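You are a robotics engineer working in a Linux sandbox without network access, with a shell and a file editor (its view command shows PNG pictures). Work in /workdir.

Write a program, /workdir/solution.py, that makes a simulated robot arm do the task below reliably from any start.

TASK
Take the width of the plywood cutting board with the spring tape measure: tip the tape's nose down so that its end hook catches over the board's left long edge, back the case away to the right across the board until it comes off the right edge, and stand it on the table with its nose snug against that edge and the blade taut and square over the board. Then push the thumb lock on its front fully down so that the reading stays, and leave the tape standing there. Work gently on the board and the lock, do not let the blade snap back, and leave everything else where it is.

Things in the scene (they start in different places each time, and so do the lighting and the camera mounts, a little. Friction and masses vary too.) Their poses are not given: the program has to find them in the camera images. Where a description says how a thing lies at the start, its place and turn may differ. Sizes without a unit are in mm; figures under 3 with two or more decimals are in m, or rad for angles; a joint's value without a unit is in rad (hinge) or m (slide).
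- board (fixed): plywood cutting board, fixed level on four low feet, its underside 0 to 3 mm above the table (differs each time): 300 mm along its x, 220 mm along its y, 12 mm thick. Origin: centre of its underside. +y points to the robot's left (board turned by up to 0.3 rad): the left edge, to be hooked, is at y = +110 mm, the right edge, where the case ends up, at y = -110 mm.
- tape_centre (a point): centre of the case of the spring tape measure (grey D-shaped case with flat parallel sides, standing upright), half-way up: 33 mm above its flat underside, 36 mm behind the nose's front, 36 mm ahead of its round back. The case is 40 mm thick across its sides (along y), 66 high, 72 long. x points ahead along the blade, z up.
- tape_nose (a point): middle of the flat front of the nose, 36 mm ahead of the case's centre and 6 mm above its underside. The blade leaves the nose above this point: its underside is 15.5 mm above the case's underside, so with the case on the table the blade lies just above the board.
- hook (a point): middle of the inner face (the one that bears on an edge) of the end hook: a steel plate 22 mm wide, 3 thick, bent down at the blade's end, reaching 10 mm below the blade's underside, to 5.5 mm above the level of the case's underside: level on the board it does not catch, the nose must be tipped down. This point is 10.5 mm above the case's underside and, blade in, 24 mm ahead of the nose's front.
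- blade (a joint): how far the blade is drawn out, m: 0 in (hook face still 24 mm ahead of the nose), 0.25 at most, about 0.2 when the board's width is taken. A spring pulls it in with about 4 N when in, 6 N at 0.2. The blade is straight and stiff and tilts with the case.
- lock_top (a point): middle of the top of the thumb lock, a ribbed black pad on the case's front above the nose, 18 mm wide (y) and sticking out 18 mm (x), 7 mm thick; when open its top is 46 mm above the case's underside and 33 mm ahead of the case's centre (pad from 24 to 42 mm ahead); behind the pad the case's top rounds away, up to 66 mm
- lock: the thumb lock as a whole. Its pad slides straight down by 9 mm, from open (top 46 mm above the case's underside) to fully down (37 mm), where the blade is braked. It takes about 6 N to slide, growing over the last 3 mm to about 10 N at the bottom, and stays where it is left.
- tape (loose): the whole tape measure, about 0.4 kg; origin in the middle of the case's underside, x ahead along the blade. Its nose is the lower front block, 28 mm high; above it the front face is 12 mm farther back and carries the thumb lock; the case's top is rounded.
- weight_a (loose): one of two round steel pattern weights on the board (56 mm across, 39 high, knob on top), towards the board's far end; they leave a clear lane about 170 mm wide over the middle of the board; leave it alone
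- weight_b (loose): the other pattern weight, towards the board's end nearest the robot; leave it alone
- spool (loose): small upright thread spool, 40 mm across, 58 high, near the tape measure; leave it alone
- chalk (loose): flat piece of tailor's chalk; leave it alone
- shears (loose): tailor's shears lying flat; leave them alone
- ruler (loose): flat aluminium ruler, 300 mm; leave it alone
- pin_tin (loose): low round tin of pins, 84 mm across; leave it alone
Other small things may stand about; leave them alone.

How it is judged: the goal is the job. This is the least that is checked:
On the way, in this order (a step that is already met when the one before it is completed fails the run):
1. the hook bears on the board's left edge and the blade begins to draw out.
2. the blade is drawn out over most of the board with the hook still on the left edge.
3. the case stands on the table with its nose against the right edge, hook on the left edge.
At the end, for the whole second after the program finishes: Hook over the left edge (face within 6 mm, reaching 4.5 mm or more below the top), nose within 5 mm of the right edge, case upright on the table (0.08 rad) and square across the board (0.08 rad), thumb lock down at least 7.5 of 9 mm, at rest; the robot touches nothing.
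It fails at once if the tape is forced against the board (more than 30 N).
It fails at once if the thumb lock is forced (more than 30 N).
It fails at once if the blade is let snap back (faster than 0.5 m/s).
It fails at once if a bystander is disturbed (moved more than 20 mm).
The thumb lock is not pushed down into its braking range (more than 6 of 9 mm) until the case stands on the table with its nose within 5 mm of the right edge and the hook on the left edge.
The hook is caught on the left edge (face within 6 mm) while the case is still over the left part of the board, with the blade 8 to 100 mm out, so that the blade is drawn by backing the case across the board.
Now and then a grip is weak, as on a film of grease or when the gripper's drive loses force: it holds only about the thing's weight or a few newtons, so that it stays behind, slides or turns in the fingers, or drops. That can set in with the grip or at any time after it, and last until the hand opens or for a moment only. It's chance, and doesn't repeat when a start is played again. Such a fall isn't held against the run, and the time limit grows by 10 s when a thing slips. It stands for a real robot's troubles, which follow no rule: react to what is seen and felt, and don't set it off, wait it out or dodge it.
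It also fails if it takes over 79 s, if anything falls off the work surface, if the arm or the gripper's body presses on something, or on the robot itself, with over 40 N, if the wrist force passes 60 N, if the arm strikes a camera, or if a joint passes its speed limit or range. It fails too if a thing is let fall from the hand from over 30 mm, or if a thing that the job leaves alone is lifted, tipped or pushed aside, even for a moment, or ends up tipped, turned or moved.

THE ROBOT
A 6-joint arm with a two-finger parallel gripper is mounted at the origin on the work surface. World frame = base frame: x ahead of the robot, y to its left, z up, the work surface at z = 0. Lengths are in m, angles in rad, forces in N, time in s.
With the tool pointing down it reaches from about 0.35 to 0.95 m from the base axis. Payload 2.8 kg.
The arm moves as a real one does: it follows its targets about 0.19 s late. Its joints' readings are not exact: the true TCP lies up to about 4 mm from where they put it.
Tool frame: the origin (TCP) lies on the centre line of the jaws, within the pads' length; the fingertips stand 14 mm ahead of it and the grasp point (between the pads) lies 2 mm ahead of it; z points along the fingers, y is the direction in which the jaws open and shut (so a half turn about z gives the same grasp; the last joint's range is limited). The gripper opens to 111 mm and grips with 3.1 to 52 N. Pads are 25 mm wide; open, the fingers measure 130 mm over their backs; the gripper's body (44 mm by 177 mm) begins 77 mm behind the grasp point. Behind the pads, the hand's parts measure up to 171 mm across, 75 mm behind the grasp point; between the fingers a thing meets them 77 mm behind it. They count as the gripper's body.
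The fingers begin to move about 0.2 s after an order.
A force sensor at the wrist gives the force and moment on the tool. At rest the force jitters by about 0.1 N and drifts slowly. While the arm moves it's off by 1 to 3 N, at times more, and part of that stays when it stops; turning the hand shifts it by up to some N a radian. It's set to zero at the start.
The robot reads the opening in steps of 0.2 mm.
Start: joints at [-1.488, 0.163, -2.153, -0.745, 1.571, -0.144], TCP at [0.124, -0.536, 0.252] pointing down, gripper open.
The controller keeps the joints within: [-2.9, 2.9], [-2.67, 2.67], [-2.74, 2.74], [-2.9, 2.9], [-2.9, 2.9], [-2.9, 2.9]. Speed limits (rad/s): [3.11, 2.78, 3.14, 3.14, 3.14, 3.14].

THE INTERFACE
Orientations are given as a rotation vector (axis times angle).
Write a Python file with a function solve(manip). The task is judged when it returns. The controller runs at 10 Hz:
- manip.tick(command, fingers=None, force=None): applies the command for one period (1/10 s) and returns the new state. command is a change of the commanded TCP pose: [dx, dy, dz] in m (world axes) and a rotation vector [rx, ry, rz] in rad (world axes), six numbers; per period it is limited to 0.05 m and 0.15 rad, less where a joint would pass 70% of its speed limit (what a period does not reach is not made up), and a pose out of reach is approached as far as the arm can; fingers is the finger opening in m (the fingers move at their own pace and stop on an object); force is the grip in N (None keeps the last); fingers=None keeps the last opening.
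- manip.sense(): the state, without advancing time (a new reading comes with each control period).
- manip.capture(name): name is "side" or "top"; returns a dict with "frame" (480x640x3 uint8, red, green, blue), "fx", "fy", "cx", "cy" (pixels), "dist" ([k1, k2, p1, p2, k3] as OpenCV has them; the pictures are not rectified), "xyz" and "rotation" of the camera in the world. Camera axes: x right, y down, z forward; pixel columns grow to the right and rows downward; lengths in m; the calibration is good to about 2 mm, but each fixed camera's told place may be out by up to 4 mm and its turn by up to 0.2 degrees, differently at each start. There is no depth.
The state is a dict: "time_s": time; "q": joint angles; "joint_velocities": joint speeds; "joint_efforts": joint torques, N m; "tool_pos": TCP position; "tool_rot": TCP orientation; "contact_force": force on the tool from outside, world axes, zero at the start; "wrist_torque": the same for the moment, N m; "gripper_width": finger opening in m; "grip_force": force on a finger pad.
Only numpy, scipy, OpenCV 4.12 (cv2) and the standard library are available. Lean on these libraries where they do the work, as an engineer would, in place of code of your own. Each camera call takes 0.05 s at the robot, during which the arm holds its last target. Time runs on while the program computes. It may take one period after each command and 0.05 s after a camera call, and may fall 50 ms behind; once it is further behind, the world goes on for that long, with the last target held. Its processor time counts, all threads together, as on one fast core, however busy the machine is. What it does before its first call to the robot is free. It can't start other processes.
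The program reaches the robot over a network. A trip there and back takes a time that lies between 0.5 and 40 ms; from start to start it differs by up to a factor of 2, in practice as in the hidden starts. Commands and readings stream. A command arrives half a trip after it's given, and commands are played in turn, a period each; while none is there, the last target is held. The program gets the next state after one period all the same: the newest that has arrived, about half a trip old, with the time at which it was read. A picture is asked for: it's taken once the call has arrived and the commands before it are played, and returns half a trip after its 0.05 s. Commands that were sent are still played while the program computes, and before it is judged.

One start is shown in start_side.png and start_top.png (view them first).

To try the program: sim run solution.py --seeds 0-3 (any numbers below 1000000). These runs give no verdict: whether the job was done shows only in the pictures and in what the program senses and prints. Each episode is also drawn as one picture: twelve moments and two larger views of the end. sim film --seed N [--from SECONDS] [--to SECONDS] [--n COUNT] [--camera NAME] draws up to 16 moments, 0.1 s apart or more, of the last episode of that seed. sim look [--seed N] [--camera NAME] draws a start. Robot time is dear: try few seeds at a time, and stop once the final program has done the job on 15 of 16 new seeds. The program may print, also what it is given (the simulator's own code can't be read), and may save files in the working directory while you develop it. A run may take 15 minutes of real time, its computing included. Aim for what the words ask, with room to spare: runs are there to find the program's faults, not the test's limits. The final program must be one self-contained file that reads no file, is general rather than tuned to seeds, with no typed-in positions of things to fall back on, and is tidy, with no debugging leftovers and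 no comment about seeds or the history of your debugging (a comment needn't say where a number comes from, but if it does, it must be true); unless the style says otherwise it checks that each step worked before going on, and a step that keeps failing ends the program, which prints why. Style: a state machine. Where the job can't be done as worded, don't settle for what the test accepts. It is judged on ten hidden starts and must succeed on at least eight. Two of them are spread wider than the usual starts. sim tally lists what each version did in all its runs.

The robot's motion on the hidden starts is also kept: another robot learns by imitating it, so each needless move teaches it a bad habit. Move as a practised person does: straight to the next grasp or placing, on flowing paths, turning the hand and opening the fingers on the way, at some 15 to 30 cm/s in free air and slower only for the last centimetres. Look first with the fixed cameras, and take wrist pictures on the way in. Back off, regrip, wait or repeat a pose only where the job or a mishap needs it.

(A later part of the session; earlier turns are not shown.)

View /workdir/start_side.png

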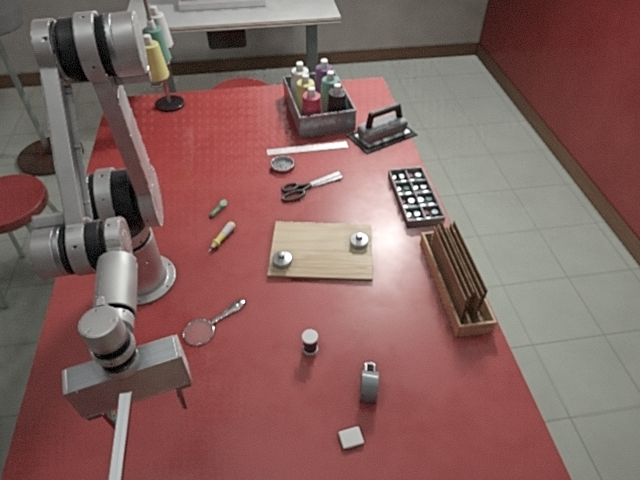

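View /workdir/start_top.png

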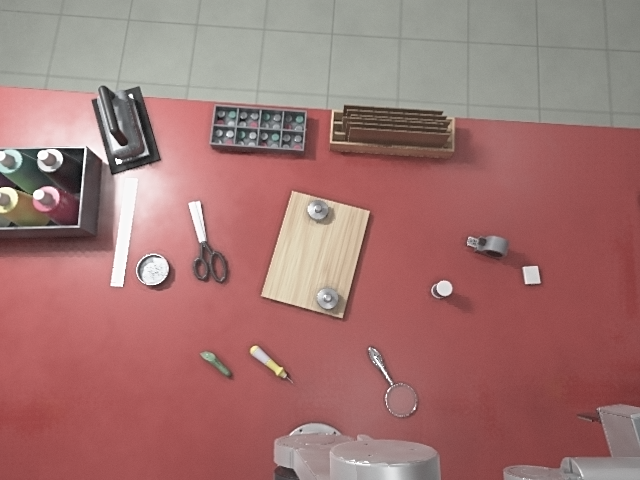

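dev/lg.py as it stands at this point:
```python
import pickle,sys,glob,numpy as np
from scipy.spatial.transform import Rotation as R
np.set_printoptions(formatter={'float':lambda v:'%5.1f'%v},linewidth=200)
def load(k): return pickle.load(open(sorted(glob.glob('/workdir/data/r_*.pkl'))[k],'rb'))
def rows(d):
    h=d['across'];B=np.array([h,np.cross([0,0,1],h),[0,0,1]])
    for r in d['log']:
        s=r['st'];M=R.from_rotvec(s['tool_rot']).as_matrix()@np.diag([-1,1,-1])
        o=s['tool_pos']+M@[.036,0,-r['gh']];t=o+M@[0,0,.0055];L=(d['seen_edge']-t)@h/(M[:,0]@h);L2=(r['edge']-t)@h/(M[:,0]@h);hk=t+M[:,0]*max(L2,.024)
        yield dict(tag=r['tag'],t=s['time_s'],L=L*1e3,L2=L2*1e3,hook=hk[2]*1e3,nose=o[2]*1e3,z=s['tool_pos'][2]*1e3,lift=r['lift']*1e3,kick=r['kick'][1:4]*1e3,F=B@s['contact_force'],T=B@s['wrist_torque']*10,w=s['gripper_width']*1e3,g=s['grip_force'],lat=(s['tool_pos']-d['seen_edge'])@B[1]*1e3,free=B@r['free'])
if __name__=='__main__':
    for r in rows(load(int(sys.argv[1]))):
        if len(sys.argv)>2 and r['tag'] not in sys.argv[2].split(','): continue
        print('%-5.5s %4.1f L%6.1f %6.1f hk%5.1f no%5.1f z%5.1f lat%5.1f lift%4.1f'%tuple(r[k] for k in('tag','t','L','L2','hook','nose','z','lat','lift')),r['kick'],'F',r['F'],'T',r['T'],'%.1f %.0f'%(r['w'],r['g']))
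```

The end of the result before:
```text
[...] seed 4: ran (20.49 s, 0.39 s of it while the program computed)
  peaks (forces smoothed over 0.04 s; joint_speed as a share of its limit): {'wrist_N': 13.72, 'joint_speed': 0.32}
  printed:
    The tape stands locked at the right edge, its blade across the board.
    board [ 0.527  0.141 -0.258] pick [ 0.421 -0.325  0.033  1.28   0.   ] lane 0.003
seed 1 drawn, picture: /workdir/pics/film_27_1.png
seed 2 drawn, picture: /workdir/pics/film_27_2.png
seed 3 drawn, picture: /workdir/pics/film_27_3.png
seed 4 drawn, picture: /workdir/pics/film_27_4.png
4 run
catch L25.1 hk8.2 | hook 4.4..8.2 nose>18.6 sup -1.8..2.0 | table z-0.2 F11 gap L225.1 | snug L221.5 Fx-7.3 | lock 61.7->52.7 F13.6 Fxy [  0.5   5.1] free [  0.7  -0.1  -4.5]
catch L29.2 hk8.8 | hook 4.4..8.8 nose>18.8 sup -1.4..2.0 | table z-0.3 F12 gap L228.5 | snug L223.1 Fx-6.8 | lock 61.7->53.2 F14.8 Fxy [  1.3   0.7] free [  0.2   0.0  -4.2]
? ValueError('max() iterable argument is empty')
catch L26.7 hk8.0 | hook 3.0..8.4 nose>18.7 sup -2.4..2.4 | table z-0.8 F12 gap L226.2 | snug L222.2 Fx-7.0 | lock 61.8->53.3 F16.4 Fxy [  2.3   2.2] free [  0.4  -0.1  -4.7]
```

```bash
cd /workdir; python3 dev/lg.py -4 | awk '$2>11.5 && $2<17.5'; echo; python3 dev/lg.py -2 | awk '$2>6.5 && $2<19'
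```

View /workdir/pics/film_27_3.png

```text
draw  11.6 L 178.9  179.6 hk  6.0 no 22.1 z 60.9 lat -1.4 lift-3.0 [  2.4   0.0   0.0] F [  5.8   0.9  -5.9] T [  1.3 -12.5   1.0] 39.8 45
draw  11.7 L 186.5  187.2 hk  6.1 no 22.2 z 60.8 lat -1.5 lift-3.1 [  2.1   0.0   0.0] F [  6.4   0.7  -5.7] T [  2.0 -12.5   1.6] 39.8 45
draw  11.8 L 194.2  195.0 hk  6.1 no 22.2 z 60.6 lat -1.5 lift-3.3 [  1.9   0.0   0.0] F [  6.1   0.7  -5.3] T [  2.0 -12.6   1.8] 39.8 45
stand 11.9 L 202.0  202.7 hk  6.1 no 22.1 z 60.4 lat -1.6 lift-3.4 [  1.7   0.0   0.0] F [  5.7   1.4  -5.3] T [  2.3 -12.4   2.1] 39.8 45
stand 12.0 L 209.5  210.2 hk  6.0 no 22.0 z 60.2 lat -1.6 lift-3.5 [  1.6   0.0   0.0] F [  5.7   1.0  -5.3] T [  2.5 -12.4   2.4] 39.8 45
stand 12.1 L 216.0  216.7 hk  6.0 no 21.7 z 59.8 lat -1.6 lift-3.6 [  1.4   0.0   0.0] F [  5.9   1.3  -5.6] T [  3.2 -12.1   3.1] 39.8 45
stand 12.2 L 220.7  221.4 hk  6.2 no 21.1 z 59.0 lat -1.8 lift-3.7 [  1.3   0.0   0.0] F [  6.0   1.5  -5.3] T [  2.9 -12.2   2.9] 39.8 45
stand 12.3 L 223.3  224.0 hk  6.2 no 19.8 z 57.5 lat -1.8 lift-3.8 [  1.1   0.0   0.0] F [  5.8   1.6  -5.3] T [  3.2 -11.9   3.5] 39.8 45
stand 12.4 L 224.4  225.1 hk  6.2 no 18.1 z 55.4 lat -1.9 lift-4.0 [  1.0   0.0   0.0] F [  6.0   1.4  -5.3] T [  3.1 -11.9   3.4] 39.8 45
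stand 12.5 L 224.7  225.4 hk  6.2 no 16.0 z 53.0 lat -1.9 lift-4.1 [  0.9   0.0   0.0] F [  5.9   1.1  -5.2] T [  2.9 -11.8   3.0] 39.8 45
stand 12.6 L 224.8  225.5 hk  6.2 no 13.7 z 50.4 lat -1.9 lift-4.2 [  0.8   0.0   0.0] F [  6.4   1.3  -5.3] T [  2.8 -11.5   3.1] 39.8 45
stand 12.7 L 224.9  225.6 hk  6.2 no 11.4 z 47.7 lat -1.9 lift-4.3 [  0.7   0.0   0.0] F [  6.2   1.3  -5.2] T [  2.9 -11.3   3.2] 39.8 45
stand 12.8 L 224.9  225.6 hk  6.2 no  9.1 z 45.1 lat -2.0 lift-4.3 [  0.7   0.0   0.0] F [  6.0   1.1  -5.1] T [  2.6 -11.0   3.1] 39.8 45
stand 12.9 L 225.0  225.7 hk  6.1 no  6.9 z 42.6 lat -1.9 lift-4.3 [  0.6   0.0   0.0] F [  6.0   1.2  -5.1] T [  2.5 -11.0   3.2] 39.8 45
stand 13.0 L 225.1  225.8 hk  6.0 no  5.2 z 40.6 lat -1.9 lift-4.3 [  0.5   0.0   0.0] F [  6.2   1.1  -4.7] T [  2.7 -11.0   3.1] 39.8 45
stand 13.1 L 225.2  225.9 hk  6.0 no  3.8 z 39.0 lat -2.0 lift-4.3 [  0.5   0.0   0.0] F [  6.3   1.3  -5.1] T [  2.7 -11.1   3.5] 39.8 45
stand 13.2 L 225.2  225.9 hk  6.0 no  2.8 z 37.9 lat -2.0 lift-4.3 [  0.4   0.0   0.0] F [  6.5   1.3  -4.9] T [  2.9 -11.0   3.6] 39.8 45
stand 13.3 L 225.2  225.9 hk  6.0 no  2.0 z 36.9 lat -2.1 lift-4.3 [  0.4   0.0   0.0] F [  6.3   1.6  -4.5] T [  3.2 -10.8   3.9] 39.8 45
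stand 13.4 L 225.2  225.9 hk  5.8 no  1.2 z 36.0 lat -2.1 lift-4.3 [  0.4   0.0   0.0] F [  6.1   1.5  -4.4] T [  3.3 -11.1   4.1] 39.8 45
stand 13.5 L 225.1  225.8 hk  5.4 no  0.4 z 35.2 lat -2.1 lift-4.3 [  0.3   0.0   0.0] F [  5.8   1.5  -4.0] T [  3.0 -12.0   4.0] 39.8 45
stand 13.6 L 225.1  225.8 hk  5.1 no -0.2 z 34.5 lat -2.1 lift-4.3 [  0.3   0.0   0.0] F [  6.1   2.4   3.1] T [  6.0 -12.6   2.4] 39.8 45
snug  13.7 L 225.2  225.9 hk  4.9 no -0.4 z 34.3 lat -2.5 lift-4.3 [  0.3   0.0   0.0] F [  4.4   1.9   6.0] T [  4.4  -8.0   0.5] 40.0 4
snug  13.8 L 225.3  226.0 hk  4.7 no -0.5 z 34.2 lat -2.5 lift-4.3 [  0.2   0.0   0.0] F [  4.2   0.2   6.1] T [  0.8  -7.9   0.5] 40.0 4
snug  13.9 L 225.3  226.0 hk  4.7 no -0.5 z 34.2 lat -2.5 lift-4.3 [  0.2   0.0   0.0] F [  4.2   0.2   6.2] T [  0.9  -7.9   0.4] 40.0 4
snug  14.0 L 225.3  226.0 hk  4.7 no -0.5 z 34.2 lat -2.5 lift-4.3 [  0.2   0.0   0.0] F [  4.3   0.2   6.3] T [  0.9  -8.1   0.5] 40.0 4
snug  14.1 L 225.3  226.0 hk  4.7 no -0.5 z 34.2 lat -2.5 lift-4.3 [  0.2   0.0   0.0] F [  4.3   0.2   6.1] T [  0.8  -8.0   0.5] 40.0 4
snug  14.2 L 225.3  226.0 hk  4.7 no -0.5 z 34.2 lat -2.5 lift-4.3 [  0.2   0.0   0.0] F [  3.8   0.1   5.6] T [  0.9  -6.9   1.1] 40.0 4
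snug  14.3 L 225.3  226.0 hk  4.7 no -0.6 z 34.2 lat -2.5 lift-4.3 [  0.1   0.0   0.0] F [  4.1   0.5   4.8] T [  1.9  -7.5   1.4] 40.2 4
snug  14.4 L 224.6  225.3 hk  4.7 no -0.6 z 34.2 lat -2.3 lift-4.3 [  0.1   0.0   0.0] F [  3.8  -0.1   4.5] T [  1.1  -7.3   1.6] 40.2 4
snug  14.5 L 222.2  222.9 hk  4.2 no -1.0 z 33.7 lat -1.3 lift-4.3 [  0.1   0.0   0.0] F [  3.4  -0.8   6.5] T [ -1.0  -7.0   0.5] 40.0 4
snug  14.6 L 221.5  222.2 hk  3.1 no -1.4 z 33.5 lat -1.0 lift-4.3 [  0.1   0.0   0.0] F [ -6.9  -2.0   4.0] T [ -3.6  13.3  -0.1] 40.0 4
relea 14.7 L 220.5  218.0 hk  2.7 no -1.6 z 33.3 lat -1.0 lift-4.3 [  0.1   0.0   0.0] F [ -7.2  -2.2   1.5] T [ -4.4  14.3   0.1] 40.0 4
relea 14.8 L 220.3  217.7 hk  2.7 no -1.6 z 33.2 lat -1.0 lift-4.3 [  0.1   0.0   0.0] F [ -7.3  -2.6   1.2] T [ -5.0  14.3  -0.0] 40.0 4
relea 14.9 L 220.1  217.6 hk  2.7 no -1.8 z 33.0 lat -0.8 lift-4.3 [  0.1   0.0   0.0] F [  0.2  -0.2   0.0] T [ -0.2  -0.2   0.2] 46.7 0
relea 15.0 L 219.9  217.4 hk  1.4 no -3.2 z 31.6 lat  0.3 lift 0.0 [  0.1   0.0   0.0] F [ -0.0   0.0   0.0] T [ -0.1   0.1  -0.1] 54.6 0
relea 15.1 L 219.7  217.2 hk  0.0 no -4.6 z 30.3 lat  1.3 lift 0.0 [  0.1   0.0   0.0] F [ -0.0   0.1  -0.4] T [ -0.2   0.0  -0.1] 55.8 0
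relea 15.2 L 218.6  216.1 hk  0.6 no -4.0 z 30.8 lat  2.3 lift 0.0 [  0.1   0.0   0.0] F [  0.0  -0.1  -0.5] T [ -0.0   0.0   0.0] 56.0 0
relea 15.3 L 216.4  213.9 hk  5.8 no  1.0 z 35.9 lat  1.7 lift 0.0 [  0.0   0.0   0.0] F [ -0.0  -0.4  -0.4] T [ -0.2  -0.1   0.1] 56.0 0
relea 15.4 L 212.2  209.6 hk 13.4 no  8.6 z 43.4 lat  1.2 lift 0.0 [  0.0   0.0   0.0] F [ -0.5  -0.0  -0.1] T [  0.1   0.1   0.2] 56.0 0
press 15.5 L 205.4  202.9 hk 22.8 no 17.8 z 52.6 lat  0.0 lift 0.0 [  0.0   0.0   0.0] F [ -0.0   0.1  -0.2] T [ -0.1  -0.1   0.1] 56.0 0
press 15.6 L 197.4  194.9 hk 31.9 no 26.8 z 61.6 lat -0.5 lift 0.0 [  0.0   0.0   0.0] F [  0.3   0.1   0.1] T [ -0.0  -0.1  -0.1] 56.0 0
press 15.7 L 189.7  187.2 hk 39.8 no 34.5 z 69.3 lat -0.8 lift 0.0 [  0.0   0.0   0.0] F [ -0.2   0.1   0.3] T [ -0.0  -0.1  -0.1] 49.3 0
press 15.8 L 184.0  181.5 hk 44.6 no 39.2 z 74.0 lat -1.0 lift 0.0 [  0.0   0.0   0.0] F [  0.3   0.4   0.5] T [  0.1  -0.1  -0.0] 37.6 0
press 15.9 L 181.0  178.5 hk 45.3 no 40.0 z 74.7 lat -0.8 lift 0.0 [  0.0   0.0   0.0] F [  0.1   0.3  -0.2] T [  0.2  -0.1   0.0] 25.5 0
press 16.0 L 179.9  177.3 hk 45.3 no 40.0 z 74.7 lat -0.9 lift 0.0 [  0.0   0.0   0.0] F [ -0.1   0.1   0.2] T [ -0.1  -0.1  -0.0] 13.3 0
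press 16.1 L 179.8  177.3 hk 41.9 no 36.8 z 71.5 lat  0.2 lift 0.0 [  0.0   0.0   0.0] F [  0.0   0.2  -0.5] T [  0.1   0.1   0.0] 2.6 0
press 16.2 L 179.8  177.3 hk 38.7 no 33.5 z 68.3 lat  0.5 lift 0.0 [  0.0   0.0   0.0] F [  0.1   0.6   0.0] T [ -0.1   0.0   0.1] 0.4 0
press 16.3 L 179.8  177.3 hk 36.2 no 31.1 z 65.8 lat  0.6 lift 0.0 [  0.0   0.0   0.0] F [ -0.1   0.2  -0.3] T [ -0.1  -0.0   0.1] 0.4 0
press 16.4 L 179.7  177.2 hk 34.9 no 29.8 z 64.6 lat  0.4 lift 0.0 [  0.0   0.0   0.0] F [  0.1   0.3   0.0] T [  0.1   0.1   0.1] 0.4 0
press 16.5 L 179.6  177.1 hk 34.2 no 29.0 z 63.7 lat  0.1 lift 0.0 [  0.0   0.0   0.0] F [  0.1   0.2   0.2] T [ -0.2   0.0  -0.1] 0.4 0
press 16.6 L 179.5  177.0 hk 33.2 no 28.0 z 62.7 lat -0.1 lift 0.0 [  0.0   0.0   0.0] F [ -0.1  -0.2   0.0] T [ -0.0  -0.1   0.0] 0.4 0
press 16.7 L 179.3  176.8 hk 32.3 no 27.0 z 61.7 lat -0.3 lift 0.0 [  0.0   0.0   0.0] F [ -0.1   2.9   5.9] T [  5.9   0.8  -0.2] 0.4 3
press 16.8 L 179.3  176.8 hk 31.2 no 25.9 z 60.6 lat -0.2 lift 0.0 [  0.0   0.0   0.0] F [ -0.4   2.5   6.0] T [  4.8   1.4  -0.2] 0.4 3
press 16.9 L 179.3  176.8 hk 30.0 no 24.7 z 59.4 lat -0.2 lift 0.0 [  0.0   0.0   0.0] F [ -0.3   1.7   6.0] T [  3.1   1.0  -0.1] 0.4 3
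press 17.0 L 179.4  176.8 hk 28.9 no 23.6 z 58.3 lat -0.1 lift 0.0 [  0.0   0.0   0.0] F [ -0.1   1.1   5.9] T [  1.5   0.7   0.0] 0.4 3
press 17.1 L 179.3  176.8 hk 27.6 no 22.3 z 57.1 lat -0.3 lift 0.0 [  0.0   0.0   0.0] F [ -0.4   2.8   5.9] T [  5.1   1.5  -0.1] 0.4 3
press 17.2 L 179.3  176.8 hk 26.6 no 21.3 z 56.0 lat -0.3 lift 0.0 [  0.0   0.0   0.0] F [ -0.2   3.1   7.0] T [  5.9   1.2  -0.2] 0.4 3
press 17.3 L 179.3  176.8 hk 25.8 no 20.4 z 55.2 lat -0.3 lift 0.0 [  0.0   0.0   0.0] F [ -0.1   3.6   7.8] T [  6.8   0.8  -0.2] 0.4 4
press 17.4 L 179.3  176.8 hk 25.2 no 19.9 z 54.6 lat -0.3 lift 0.0 [  0.0   0.0   0.0] F [ -0.0   3.8   8.3] T [  7.6   0.8  -0.2] 0.4 4

hook   6.6 L   8.7    8.7 hk 17.3 no 29.3 z 79.2 lat  1.9 lift 0.0 [  0.0   0.0   0.0] F [  0.5  -0.3  -3.9] T [ -0.2  -9.9   0.1] 39.8 45
hook   6.7 L   8.6    8.6 hk 14.9 no 26.9 z 76.7 lat  0.9 lift 0.0 [  0.0   0.0   0.0] F [  0.3  -0.0  -4.0] T [ -0.2 -10.1   0.0] 39.8 45
hook   6.8 L   8.5    8.5 hk 12.3 no 24.4 z 74.2 lat  0.6 lift-0.0 [  0.0  -7.0   0.0] F [  0.4  -0.3  -3.7] T [ -0.2 -10.1   0.1] 39.8 45
hook   6.9 L   8.6    8.6 hk  9.9 no 21.9 z 71.7 lat  0.7 lift-0.0 [  0.0  -6.3   0.0] F [  0.7  -0.3  -4.1] T [ -0.2 -10.2   0.1] 39.8 45
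hook   7.0 L   8.5    8.5 hk  8.2 no 20.2 z 70.0 lat  0.6 lift-0.0 [  0.0  -5.7   0.0] F [  0.7   0.1  -4.0] T [ -0.0 -10.0  -0.1] 39.8 45
hook   7.1 L   8.7    8.7 hk  7.6 no 19.6 z 69.4 lat  0.1 lift-0.0 [  0.0  -5.1   0.0] F [  0.3  -0.2  -4.1] T [  0.0 -10.0   0.0] 39.8 45
hook   7.2 L   9.9    9.9 hk  7.0 no 19.0 z 68.8 lat  0.7 lift-0.1 [  0.0  -4.6   0.0] F [  1.0   0.0  -4.1] T [ -0.1 -10.3  -0.1] 39.8 45
hook   7.3 L  13.7   13.7 hk  6.4 no 18.5 z 68.3 lat  1.5 lift-0.1 [  0.0  -4.1   0.0] F [  0.3   0.1  -4.1] T [ -0.0 -10.2  -0.1] 39.8 45
hook   7.4 L  18.0   18.0 hk  6.3 no 18.3 z 68.2 lat  1.7 lift-0.0 [  0.0  -3.7   0.0] F [  0.5   0.4  -3.8] T [ -0.2 -10.2  -0.0] 39.8 45
hook   7.5 L  22.3   22.3 hk  6.7 no 18.7 z 68.5 lat  1.7 lift 0.0 [ -7.0  -3.3   0.0] F [  0.4  -0.1  -3.9] T [ -0.1 -10.3  -0.1] 39.8 45
hook   7.6 L  24.5   24.5 hk  6.5 no 18.6 z 68.4 lat  1.6 lift 0.0 [ -6.3  -3.0   0.0] F [  0.5   0.1  -4.1] T [ -0.1 -10.1  -0.1] 39.8 45
hook   7.7 L  25.7   25.7 hk  5.5 no 18.0 z 67.6 lat  1.8 lift 0.0 [ -5.7  -2.7   0.0] F [  2.3   0.1  -3.3] T [ -0.6 -13.8   0.3] 39.8 45
hook   7.8 L  26.0   26.0 hk  5.4 no 17.5 z 67.1 lat  1.8 lift 0.2 [ -5.1  -2.4   0.0] F [  4.8  -0.4  -4.3] T [ -0.9 -20.0   0.4] 39.8 45
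draw   7.9 L  27.3   27.3 hk  6.2 no 18.7 z 68.1 lat  1.5 lift 0.3 [ -4.6  -2.2   0.0] F [  4.9   0.6  -5.3] T [  0.8 -19.2  -0.4] 39.8 45
draw   8.0 L  28.7   28.7 hk  7.5 no 20.2 z 69.4 lat  0.9 lift 0.3 [ -4.1  -2.0   0.0] F [  4.8   0.1  -4.7] T [  0.9 -18.8  -0.5] 39.8 45
draw   8.1 L  30.0   30.0 hk  8.1 no 21.0 z 70.0 lat  0.5 lift 0.2 [ -3.7  -1.8   0.0] F [  5.4   0.8  -4.7] T [  1.4 -18.7  -0.6] 39.8 45
draw   8.2 L  31.3   31.3 hk  8.1 no 21.1 z 69.9 lat  0.4 lift-0.0 [ -3.3  -1.6   0.0] F [  5.2   0.9  -4.1] T [  2.8 -18.9  -1.0] 39.8 45
draw   8.3 L  32.5   32.5 hk  8.0 no 21.0 z 69.6 lat  0.3 lift-0.2 [ -3.0  -1.4   0.0] F [  5.8   1.4  -3.1] T [  2.5 -19.5  -0.8] 39.8 45
draw   8.4 L  33.9   33.9 hk  7.9 no 20.9 z 69.2 lat  0.1 lift-0.4 [ -2.7  -1.3   0.0] F [  5.9   0.9  -2.8] T [  1.4 -19.4  -0.4] 39.8 45
draw   8.5 L  35.5   35.5 hk  7.6 no 20.7 z 68.8 lat -0.0 lift-0.6 [ -2.4  -1.2   0.0] F [  6.0   0.3  -2.7] T [  0.7 -19.3  -0.2] 39.8 45
draw   8.6 L  37.2   37.2 hk  7.3 no 20.6 z 68.3 lat -0.1 lift-0.7 [ -2.2  -1.1   0.0] F [  6.1   0.2  -2.6] T [  0.3 -19.2  -0.0] 39.8 45
draw   8.7 L  39.0   39.0 hk  7.0 no 20.4 z 67.8 lat -0.1 lift-0.9 [ -2.0  -0.9   0.0] F [  6.0   0.3  -2.7] T [  0.1 -18.9   0.0] 39.8 45
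draw   8.8 L  41.0   41.0 hk  6.7 no 20.2 z 67.3 lat -0.1 lift-1.0 [ -1.8  -0.9   0.0] F [  5.7  -0.3  -2.6] T [  0.1 -18.6  -0.0] 39.8 45
draw   8.9 L  43.2   43.2 hk  6.4 no 20.1 z 66.8 lat -0.1 lift-1.1 [ -1.6  -0.8   0.0] F [  5.4   0.1  -2.4] T [ -0.3 -18.4  -0.0] 39.8 45
draw   9.0 L  45.5   45.5 hk  6.1 no 20.0 z 66.4 lat -0.1 lift-1.1 [ -1.4  -0.7   0.0] F [  5.8   0.2  -2.7] T [ -0.0 -18.4   0.0] 39.8 45
draw   9.1 L  47.9   47.9 hk  5.9 no 19.9 z 66.0 lat -0.1 lift-1.2 [ -1.3  -0.6   0.0] F [  5.4  -0.4  -2.8] T [ -0.1 -18.2  -0.1] 39.8 45
draw   9.2 L  50.6   50.6 hk  5.7 no 19.9 z 65.6 lat -0.1 lift-1.2 [ -1.2  -0.6   0.0] F [  5.6  -0.0  -2.4] T [ -0.1 -17.9  -0.1] 39.8 45
draw   9.3 L  53.4   53.4 hk  5.5 no 19.9 z 65.3 lat -0.1 lift-1.2 [ -1.1  -0.5   0.0] F [  5.7  -0.2  -2.5] T [ -0.1 -17.7  -0.1] 39.8 45
draw   9.4 L  56.5   56.5 hk  5.3 no 20.0 z 65.0 lat -0.1 lift-1.2 [ -0.9  -0.5   0.0] F [  5.4   0.1  -2.6] T [ -0.2 -18.0  -0.1] 39.8 45
draw   9.5 L  59.7   59.7 hk  5.2 no 20.0 z 64.7 lat -0.1 lift-1.2 [ -0.9  -0.4   0.0] F [  5.8  -0.1  -3.0] T [ -0.2 -17.7  -0.1] 39.8 45
draw   9.6 L  63.2   63.2 hk  5.0 no 20.1 z 64.5 lat -0.1 lift-1.2 [ -0.8  -0.4   0.0] F [  5.8  -0.4  -2.4] T [  0.0 -17.5  -0.0] 39.8 45
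draw   9.7 L  66.9   66.9 hk  4.9 no 20.3 z 64.3 lat -0.1 lift-1.1 [ -0.7  -0.3   0.0] F [  5.3  -0.0  -2.6] T [ -0.2 -17.4  -0.1] 39.8 45
draw   9.8 L  70.9   70.9 hk  4.8 no 20.4 z 64.1 lat -0.1 lift-1.1 [ -0.6  -0.3   0.0] F [  5.5  -0.1  -2.3] T [ -0.1 -17.3  -0.0] 39.8 45
draw   9.9 L  75.1   75.1 hk  4.7 no 20.6 z 63.9 lat -0.0 lift-1.1 [ -0.6  -0.3   0.0] F [  5.4  -0.2  -2.5] T [ -0.4 -17.5  -0.1] 39.8 45
draw  10.0 L  79.5   79.5 hk  4.6 no 20.6 z 63.6 lat  0.0 lift-1.1 [ -0.5  -0.2   0.0] F [  5.6  -0.3  -2.9] T [ -1.1 -17.3  -0.3] 39.8 45
draw  10.1 L  84.2   84.2 hk  4.4 no 20.6 z 63.2 lat  0.3 lift-1.0 [ -0.5   6.8   0.0] F [  5.6  -1.4  -2.8] T [ -2.2 -16.7  -0.4] 39.8 45
draw  10.2 L  89.0   89.0 hk  4.1 no 20.3 z 62.6 lat  0.8 lift-1.0 [  6.6   6.1   0.0] F [  5.4  -1.0  -2.9] T [ -2.6 -16.3  -0.8] 39.8 45
draw  10.3 L  94.1   94.1 hk  3.8 no 20.0 z 61.9 lat  1.4 lift-0.9 [  5.9   5.5   0.0] F [  5.2  -1.5  -3.0] T [ -2.7 -16.3  -0.8] 39.8 45
draw  10.4 L  99.7   99.7 hk  3.7 no 19.9 z 61.5 lat  1.8 lift-0.8 [  5.3   4.9   0.0] F [  5.3  -0.7  -3.6] T [ -0.7 -15.9  -0.3] 39.8 45
draw  10.5 L 105.8  105.8 hk  3.9 no 20.3 z 61.5 lat  1.6 lift-0.7 [  4.8   4.5   7.0] F [  5.3   0.8  -4.3] T [  2.3 -14.9   1.0] 39.8 45
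draw  10.6 L 112.3  112.3 hk  4.2 no 20.7 z 61.7 lat  1.5 lift-0.6 [  4.3   4.0   6.3] F [  5.0   1.0  -5.6] T [  2.1 -14.1   1.0] 39.8 45
draw  10.7 L 118.8  118.8 hk  4.2 no 20.6 z 61.2 lat  1.7 lift-0.6 [  3.9   3.6   5.7] F [  5.4  -0.6  -4.7] T [ -2.1 -14.5  -0.9] 39.8 45
draw  10.8 L 125.9  125.9 hk  4.3 no 20.7 z 61.0 lat  1.8 lift-0.5 [  3.5   3.2   5.1] F [  5.8  -1.0  -5.3] T [ -3.0 -13.9  -1.3] 39.8 45
draw  10.9 L 133.2  133.2 hk  4.5 no 20.9 z 61.0 lat  1.9 lift-0.5 [  3.2   2.9   4.6] F [  5.9  -0.6  -4.8] T [ -1.7 -13.8  -0.9] 39.8 45
draw  11.0 L 140.7  140.7 hk  4.8 no 21.2 z 61.0 lat  2.0 lift-0.5 [  2.8   2.6   4.1] F [  5.7  -0.8  -4.7] T [ -1.8 -13.0  -0.9] 39.8 45
draw  11.1 L 148.3  148.3 hk  5.1 no 21.7 z 61.2 lat  2.0 lift-0.5 [  2.6   2.4   3.7] F [  5.8   0.3  -5.4] T [ -0.5 -12.6  -0.6] 39.8 45
draw  11.2 L 155.9  155.9 hk  5.6 no 22.2 z 61.5 lat  2.0 lift-0.5 [  2.3   2.1   3.3] F [  5.4   0.1  -6.1] T [  0.7 -12.3   0.2] 39.8 45
draw  11.3 L 163.7  163.7 hk  6.1 no 22.8 z 61.9 lat  1.9 lift-0.6 [  2.1   1.9   3.0] F [  5.8  -0.0  -5.3] T [  0.8 -12.6   0.6] 39.8 45
draw  11.4 L 171.5  171.5 hk  6.7 no 23.5 z 62.5 lat  1.7 lift-0.7 [  1.9   1.7   2.7] F [  6.0   0.0  -5.6] T [  1.1 -12.8   0.9] 39.8 45
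draw  11.5 L 179.3  179.3 hk  7.3 no 24.3 z 63.1 lat  1.4 lift-0.9 [  1.7   1.6   2.4] F [  5.7   0.3  -5.5] T [  1.1 -12.8   0.8] 39.8 45
draw  11.6 L 187.0  187.0 hk  7.3 no 24.2 z 62.9 lat  1.4 lift-1.1 [  1.5   1.4   2.2] F [  5.8   0.6  -5.2] T [  1.5 -13.0   1.3] 39.8 45
draw  11.7 L 194.7  194.7 hk  7.1 no 24.0 z 62.6 lat  1.4 lift-1.4 [  1.4   1.3   2.0] F [  5.7   0.8  -4.9] T [  1.3 -13.8   1.0] 39.8 45
stand 11.8 L 202.5  202.5 hk  6.9 no 23.9 z 62.3 lat  1.4 lift-1.6 [  1.2   1.1   1.8] F [  5.9   0.2  -4.5] T [  1.5 -14.5   1.5] 39.8 45
stand 11.9 L 210.0  210.0 hk  6.7 no 23.7 z 62.0 lat  1.4 lift-1.8 [  1.1   1.0   1.6] F [  6.3   0.9  -4.0] T [  1.8 -15.0   1.5] 39.8 45
stand 12.0 L 216.7  216.7 hk  6.6 no 23.3 z 61.5 lat  1.4 lift-2.0 [  1.0   0.9   1.4] F [  5.8   0.5  -3.8] T [  2.2 -15.3   1.9] 39.8 45
stand 12.1 L 221.6  221.6 hk  6.4 no 22.6 z 60.5 lat  1.4 lift-2.2 [  0.9   0.8   1.3] F [  6.1   0.8  -3.8] T [  2.5 -15.5   2.2] 39.8 45
stand 12.2 L 224.4  224.4 hk  6.4 no 21.3 z 59.0 lat  1.4 lift-2.3 [  0.8   0.7   1.2] F [  6.1   0.8  -3.9] T [  2.5 -15.6   2.4] 39.8 45
stand 12.3 L 225.6  225.6 hk  6.3 no 19.5 z 56.9 lat  1.4 lift-2.4 [  0.7   0.7   1.1] F [  6.5   0.9  -3.5] T [  2.4 -15.8   2.4] 39.8 45
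stand 12.4 L 225.9  225.9 hk  6.3 no 17.4 z 54.5 lat  1.4 lift-2.6 [  0.6   0.6   0.9] F [  6.1   0.8  -3.5] T [  2.4 -15.8   2.4] 39.8 45
stand 12.5 L 226.0  226.0 hk  6.3 no 15.2 z 52.0 lat  1.3 lift-2.7 [  0.6   0.5   0.9] F [  6.3   1.0  -3.2] T [  2.3 -15.7   2.3] 39.8 45
stand 12.6 L 226.0  226.0 hk  6.4 no 12.9 z 49.3 lat  1.3 lift-2.8 [  0.5   0.5   0.8] F [  6.1   0.7  -3.2] T [  2.3 -15.6   2.6] 39.8 45
stand 12.7 L 226.1  226.1 hk  6.4 no 10.6 z 46.7 lat  1.3 lift-2.8 [  0.5   0.4   0.7] F [  6.2   1.0  -3.0] T [  2.3 -15.3   2.5] 39.8 45
stand 12.8 L 226.2  226.2 hk  6.4 no  8.5 z 44.3 lat  1.3 lift-2.8 [  0.4   0.4   0.6] F [  6.2   1.2  -2.9] T [  2.3 -15.4   2.4] 39.8 45
stand 12.9 L 226.2  226.2 hk  6.4 no  6.7 z 42.2 lat  1.3 lift-2.8 [  0.4   0.4   0.6] F [  6.2   0.9  -3.3] T [  2.2 -15.4   2.5] 39.8 45
stand 13.0 L 226.3  226.3 hk  6.4 no  5.4 z 40.7 lat  1.3 lift-2.8 [  0.3   0.3   0.5] F [  6.2   0.7  -3.0] T [  2.4 -15.4   2.4] 39.8 45
stand 13.1 L 226.3  226.3 hk  6.4 no  4.3 z 39.5 lat  1.3 lift-2.8 [  0.3   0.3   0.5] F [  6.1   1.1  -3.0] T [  2.4 -15.4   2.7] 39.8 45
stand 13.2 L 226.3  226.3 hk  6.3 no  3.5 z 38.5 lat  1.3 lift-2.8 [  0.3   0.3   0.4] F [  6.1   1.2  -2.8] T [  2.5 -15.6   2.8] 39.8 45
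stand 13.3 L 226.3  226.3 hk  6.1 no  2.7 z 37.6 lat  1.2 lift-2.8 [  0.3   0.2   0.4] F [  6.2   0.6  -2.9] T [  1.8 -15.4   2.1] 39.8 45
stand 13.4 L 226.3  226.3 hk  5.7 no  1.8 z 36.7 lat  1.2 lift-2.8 [  0.2   0.2   0.3] F [  5.8   0.2  -2.7] T [  0.7 -14.9   0.9] 39.8 45
stand 13.5 L 226.2  226.2 hk  5.1 no  0.9 z 35.7 lat  1.3 lift-2.8 [  0.2   0.2   0.3] F [  5.6  -0.2  -2.4] T [  0.0 -15.3  -0.0] 39.8 45
stand 13.6 L 226.2  226.2 hk  4.4 no  0.1 z 34.9 lat  1.3 lift-2.8 [  0.2   0.2   0.3] F [  8.6   2.9  13.7] T [  9.2 -18.6   0.5] 39.8 45
recov 13.7 L 226.5  226.5 hk  4.3 no  0.0 z 34.8 lat  0.8 lift-2.8 [  0.2   0.2   0.2] F [  9.2   5.7  20.5] T [ 16.8 -20.1   2.2] 39.8 45
recov 13.8 L 226.5  226.5 hk  4.3 no  0.0 z 34.8 lat  0.8 lift-2.8 [  0.1   0.1   0.2] F [  9.3   5.9  20.1] T [ 16.8 -20.0   2.5] 39.8 45
recov 13.9 L 226.8  226.8 hk  4.1 no -0.1 z 34.7 lat  1.0 lift-2.8 [  0.1   0.1   0.2] F [  0.6   0.2  -0.9] T [  0.4  -0.3  -0.0] 45.7 0
recov 14.0 L 227.4  227.4 hk  4.1 no  0.0 z 34.8 lat  0.4 lift 0.0 [  0.1   0.1   0.2] F [  0.3  -0.1   0.2] T [ -0.0   0.0   0.1] 57.2 0
recov 14.1 L 227.6  227.6 hk  4.0 no -0.2 z 34.6 lat  0.0 lift 0.0 [  0.1   0.1   0.2] F [ -0.1  -0.3   0.2] T [ -0.1   0.1  -0.1] 64.7 0
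recov 14.2 L 226.5  226.5 hk  3.3 no -2.0 z 32.6 lat  1.8 lift 0.0 [  0.1   0.1   0.1] F [  0.2  -0.2  -0.1] T [ -0.0   0.0  -0.1] 65.9 0
recov 14.3 L 226.1  226.1 hk  7.1 no  1.2 z 35.8 lat  2.3 lift 0.0 [  0.1   0.1   0.1] F [ -0.2   0.3  -0.3] T [  0.1  -0.0   0.0] 65.9 0
recov 14.4 L 227.1  227.1 hk 18.3 no 12.8 z 47.4 lat  0.7 lift 0.0 [  0.1   0.1   0.1] F [  0.1   0.3  -0.2] T [ -0.0   0.1  -0.1] 65.9 0
recov 14.5 L 228.3  228.3 hk 33.8 no 29.0 z 63.7 lat -1.3 lift 0.0 [  0.1   0.1   0.1] F [  0.9  -0.2  -0.3] T [ -0.2  -0.0   0.0] 65.9 0
look_ 14.6 L 229.3  229.3 hk 58.7 no 54.7 z 89.6 lat -2.9 lift 0.0 [  0.1   0.1   0.1] F [  0.3  -0.5   0.9] T [ -0.1   0.1   0.2] 65.9 0
look_ 14.7 L 228.8  228.8 hk 68.7 no 64.4 z 99.2 lat -2.1 lift 0.0 [  0.1   0.1   0.1] F [ -0.2  -0.4   0.1] T [ -0.3   0.3   0.0] 65.9 0
look_ 14.8 L 229.2  229.2 hk 79.3 no 74.7 z109.5 lat  1.6 lift 0.0 [  0.1   0.0   0.1] F [  0.1  -0.8  -0.1] T [ -0.4  -0.3   0.0] 65.9 0
look_ 14.9 L 233.9  233.9 hk 90.7 no 86.3 z121.0 lat 10.2 lift 0.0 [  0.0   0.0   0.1] F [  0.0  -0.6   0.1] T [ -0.5  -0.2   0.0] 65.9 0
look_ 15.0 L 242.5  242.5 hk 99.9 no 95.7 z130.5 lat 25.2 lift 0.0 [  0.0   0.0   0.1] F [ -0.5  -0.5   0.3] T [ -0.4  -0.2   0.1] 65.9 0
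look_ 15.1 L 253.5  253.5 hk106.5 no102.1 z136.9 lat 45.7 lift 0.0 [  0.0   0.0   0.1] F [ -0.0  -0.2   0.0] T [ -0.2  -0.2   0.1] 65.9 0
look_ 15.2 L 265.4  265.4 hk111.7 no106.6 z141.2 lat 69.2 lift 0.0 [  0.0   0.0   0.0] F [  0.0  -0.1  -0.6] T [ -0.1   0.0   0.1] 65.9 0
look_ 15.3 L 277.8  277.8 hk116.8 no110.9 z145.5 lat 93.3 lift 0.0 [  0.0   0.0   0.0] F [ -0.1  -0.1  -1.0] T [  0.1  -0.1  -0.0] 65.9 0
look_ 15.4 L 290.9  290.9 hk122.1 no116.2 z150.8 lat116.8 lift 0.0 [  0.0   0.0   0.0] F [ -0.7  -0.0   1.0] T [ -0.2   0.2   0.2] 65.9 0
look_ 15.5 L 304.1  304.1 hk127.3 no121.5 z156.1 lat140.3 lift 0.0 [  0.0   0.0   0.0] F [  0.7   0.2   0.2] T [ -0.1  -0.1  -0.0] 65.9 0
look_ 15.6 L 317.9  317.9 hk132.3 no127.4 z162.1 lat163.5 lift 0.0 [  0.0   0.0   0.0] F [  0.3   0.5  -0.2] T [ -0.2  -0.1   0.0] 65.9 0
look_ 15.7 L 332.1  332.1 hk137.1 no133.7 z168.5 lat186.4 lift 0.0 [  0.0   0.0   0.0] F [  0.1  -0.1  -0.4] T [ -0.1  -0.0  -0.0] 65.9 0
look_ 15.8 L 345.2  345.2 hk142.0 no138.8 z173.6 lat210.3 lift 0.0 [  0.0   0.0   0.0] F [  0.1  -0.2  -0.6] T [  0.2  -0.1   0.2] 65.9 0
look_ 15.9 L 357.9  357.9 hk146.9 no143.8 z178.7 lat233.4 lift 0.0 [  0.0   0.0   0.0] F [ -0.2  -0.3   0.2] T [  0.3   0.0  -0.0] 65.9 0
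look_ 16.0 L 369.2  369.2 hk151.1 no148.5 z183.4 lat253.8 lift 0.0 [  0.0   0.0   0.0] F [ -0.0   0.7   0.1] T [  0.4   0.1   0.0] 65.9 0
look_ 16.1 L 377.4  377.4 hk154.2 no152.0 z186.9 lat269.0 lift 0.0 [  0.0   0.0   0.0] F [ -0.6   0.9  -0.3] T [  0.3   0.1   0.1] 65.9 0
look_ 16.2 L 381.4  381.4 hk155.8 no153.2 z188.1 lat278.1 lift 0.0 [  0.0   0.0   0.0] F [  0.1   0.6   0.2] T [  0.6   0.3   0.1] 65.9 0
look_ 16.4 L 382.1  382.1 hk156.5 no152.1 z186.8 lat283.6 lift 0.0 [  0.0   0.0   0.0] F [ -0.0  -0.1  -0.1] T [  0.2  -0.0   0.0] 65.9 0
look_ 16.5 L 381.7  381.7 hk156.5 no151.7 z186.4 lat284.0 lift 0.0 [  0.0   0.0   0.0] F [  0.0  -0.0   0.1] T [  0.1   0.0   0.1] 65.9 0
look_ 16.6 L 380.7  380.7 hk156.5 no151.3 z186.0 lat283.4 lift 0.0 [  0.0   0.0   0.0] F [ -0.4   0.7  -0.0] T [  0.6   0.4   0.0] 65.9 0
look_ 16.7 L 374.7  374.7 hk155.9 no150.8 z185.4 lat275.6 lift 0.0 [  0.0   0.0   0.0] F [ -0.6   0.3   0.2] T [  0.6   0.3  -0.1] 65.9 0
look_ 16.8 L 364.7  364.7 hk152.6 no148.2 z182.9 lat260.6 lift 0.0 [  0.0   0.0   0.0] F [ -0.2   0.4   0.2] T [  0.1   0.3  -0.1] 65.9 0
look_ 16.9 L 349.9  349.9 hk148.1 no142.4 z177.0 lat242.7 lift 0.0 [  0.0   0.0   0.0] F [ -0.4  -0.5   0.3] T [  0.1   0.2  -0.0] 65.9 0
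look_ 17.0 L 332.5  332.5 hk142.8 no135.4 z169.8 lat223.7 lift 0.0 [  0.0   0.0   0.0] F [  0.4   0.7   0.4] T [  0.1  -0.1   0.1] 65.9 0
look_ 17.1 L 317.0  317.0 hk137.6 no130.1 z164.5 lat202.5 lift 0.0 [  0.0   0.0   0.0] F [  0.1  -0.0  -0.2] T [ -0.2   0.1   0.1] 65.9 0
look_ 17.2 L 301.7  301.7 hk132.5 no125.3 z159.6 lat180.7 lift 0.0 [  0.0   0.0   0.0] F [  0.6  -0.3  -1.0] T [ -0.0   0.1   0.0] 65.9 0
look_ 17.3 L 286.3  286.3 hk127.3 no120.3 z154.7 lat159.0 lift 0.0 [  0.0   0.0   0.0] F [ -0.5  -0.2  -0.2] T [ -0.0   0.1  -0.0] 65.9 0
look_ 17.4 L 270.8  270.8 hk122.1 no115.2 z149.7 lat137.2 lift 0.0 [  0.0   0.0   0.0] F [ -0.8   0.3  -1.0] T [  0.0   0.0   0.0] 65.9 0
look_ 17.5 L 255.3  255.3 hk117.0 no110.2 z144.7 lat115.3 lift 0.0 [  0.0   0.0   0.0] F [ -0.4  -0.3  -0.2] T [ -0.0   0.1   0.0] 65.9 0
look_ 17.6 L 239.9  239.9 hk111.8 no105.3 z139.8 lat 93.4 lift 0.0 [  0.0   0.0   0.0] F [  0.6   0.1  -0.3] T [ -0.1   0.1   0.0] 65.9 0
press 17.7 L 224.9  224.9 hk106.9 no101.0 z135.5 lat 70.9 lift 0.0 [  0.0   0.0   0.0] F [  0.7  -0.5   0.1] T [ -0.1   0.0  -0.1] 65.9 0
press 17.8 L 210.4  210.4 hk102.2 no 96.9 z131.6 lat 48.6 lift 0.0 [  0.0   0.0   0.0] F [ -0.0  -0.5  -0.2] T [ -0.3  -0.0   0.1] 65.9 0
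press 17.9 L 197.0  197.0 hk 96.6 no 91.4 z126.1 lat 29.6 lift 0.0 [  0.0   0.0   0.0] F [  0.8  -1.3   0.6] T [ -0.4  -0.4   0.1] 60.2 0
press 18.0 L 186.3  186.3 hk 89.2 no 83.7 z118.3 lat 16.6 lift 0.0 [  0.0   0.0   0.0] F [  0.4  -0.6   0.3] T [ -0.4  -0.3   0.0] 48.7 0
press 18.1 L 180.0  180.0 hk 80.3 no 74.4 z108.9 lat  8.8 lift 0.0 [  0.0   0.0   0.0] F [ -0.1  -0.9   0.0] T [ -0.3  -0.3  -0.1] 36.4 0
press 18.2 L 177.9  177.9 hk 71.2 no 65.5 z100.1 lat  4.1 lift 0.0 [  0.0   0.0   0.0] F [  0.1  -0.7   0.6] T [ -0.3  -0.1  -0.1] 24.2 0
press 18.3 L 177.3  177.3 hk 62.0 no 56.4 z 91.0 lat  2.4 lift 0.0 [  0.0   0.0   0.0] F [  0.1  -0.3  -0.3] T [ -0.2  -0.1  -0.2] 11.9 0
press 18.4 L 177.1  177.1 hk 54.3 no 48.7 z 83.3 lat  1.6 lift 0.0 [  0.0   0.0   0.0] F [ -0.2  -0.6  -0.2] T [ -0.0   0.2   0.1] 2.0 0
press 18.5 L 177.0  177.0 hk 48.6 no 43.1 z 77.7 lat  1.1 lift 0.0 [  0.0   0.0   0.0] F [  0.3   0.1   0.2] T [ -0.2  -0.1  -0.1] 0.4 0
press 18.6 L 177.0  177.0 hk 44.7 no 39.3 z 73.9 lat  0.6 lift 0.0 [  0.0   0.0   0.0] F [  0.3  -0.1  -0.2] T [ -0.1   0.1  -0.0] 0.4 0
press 18.7 L 177.0  177.0 hk 41.9 no 36.6 z 71.2 lat  0.2 lift 0.0 [  0.0   0.0   0.0] F [ -0.2  -0.3   0.1] T [ -0.1   0.1   0.0] 0.4 0
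press 18.8 L 177.0  177.0 hk 39.6 no 34.3 z 69.0 lat  0.1 lift 0.0 [  0.0   0.0   0.0] F [  0.1  -0.0   0.1] T [ -0.1   0.1  -0.0] 0.4 0
press 18.9 L 176.9  176.9 hk 37.7 no 32.4 z 67.1 lat  0.0 lift 0.0 [  0.0   0.0   0.0] F [ -0.1   0.0   0.2] T [ -0.0   0.2   0.0] 0.4 0
```

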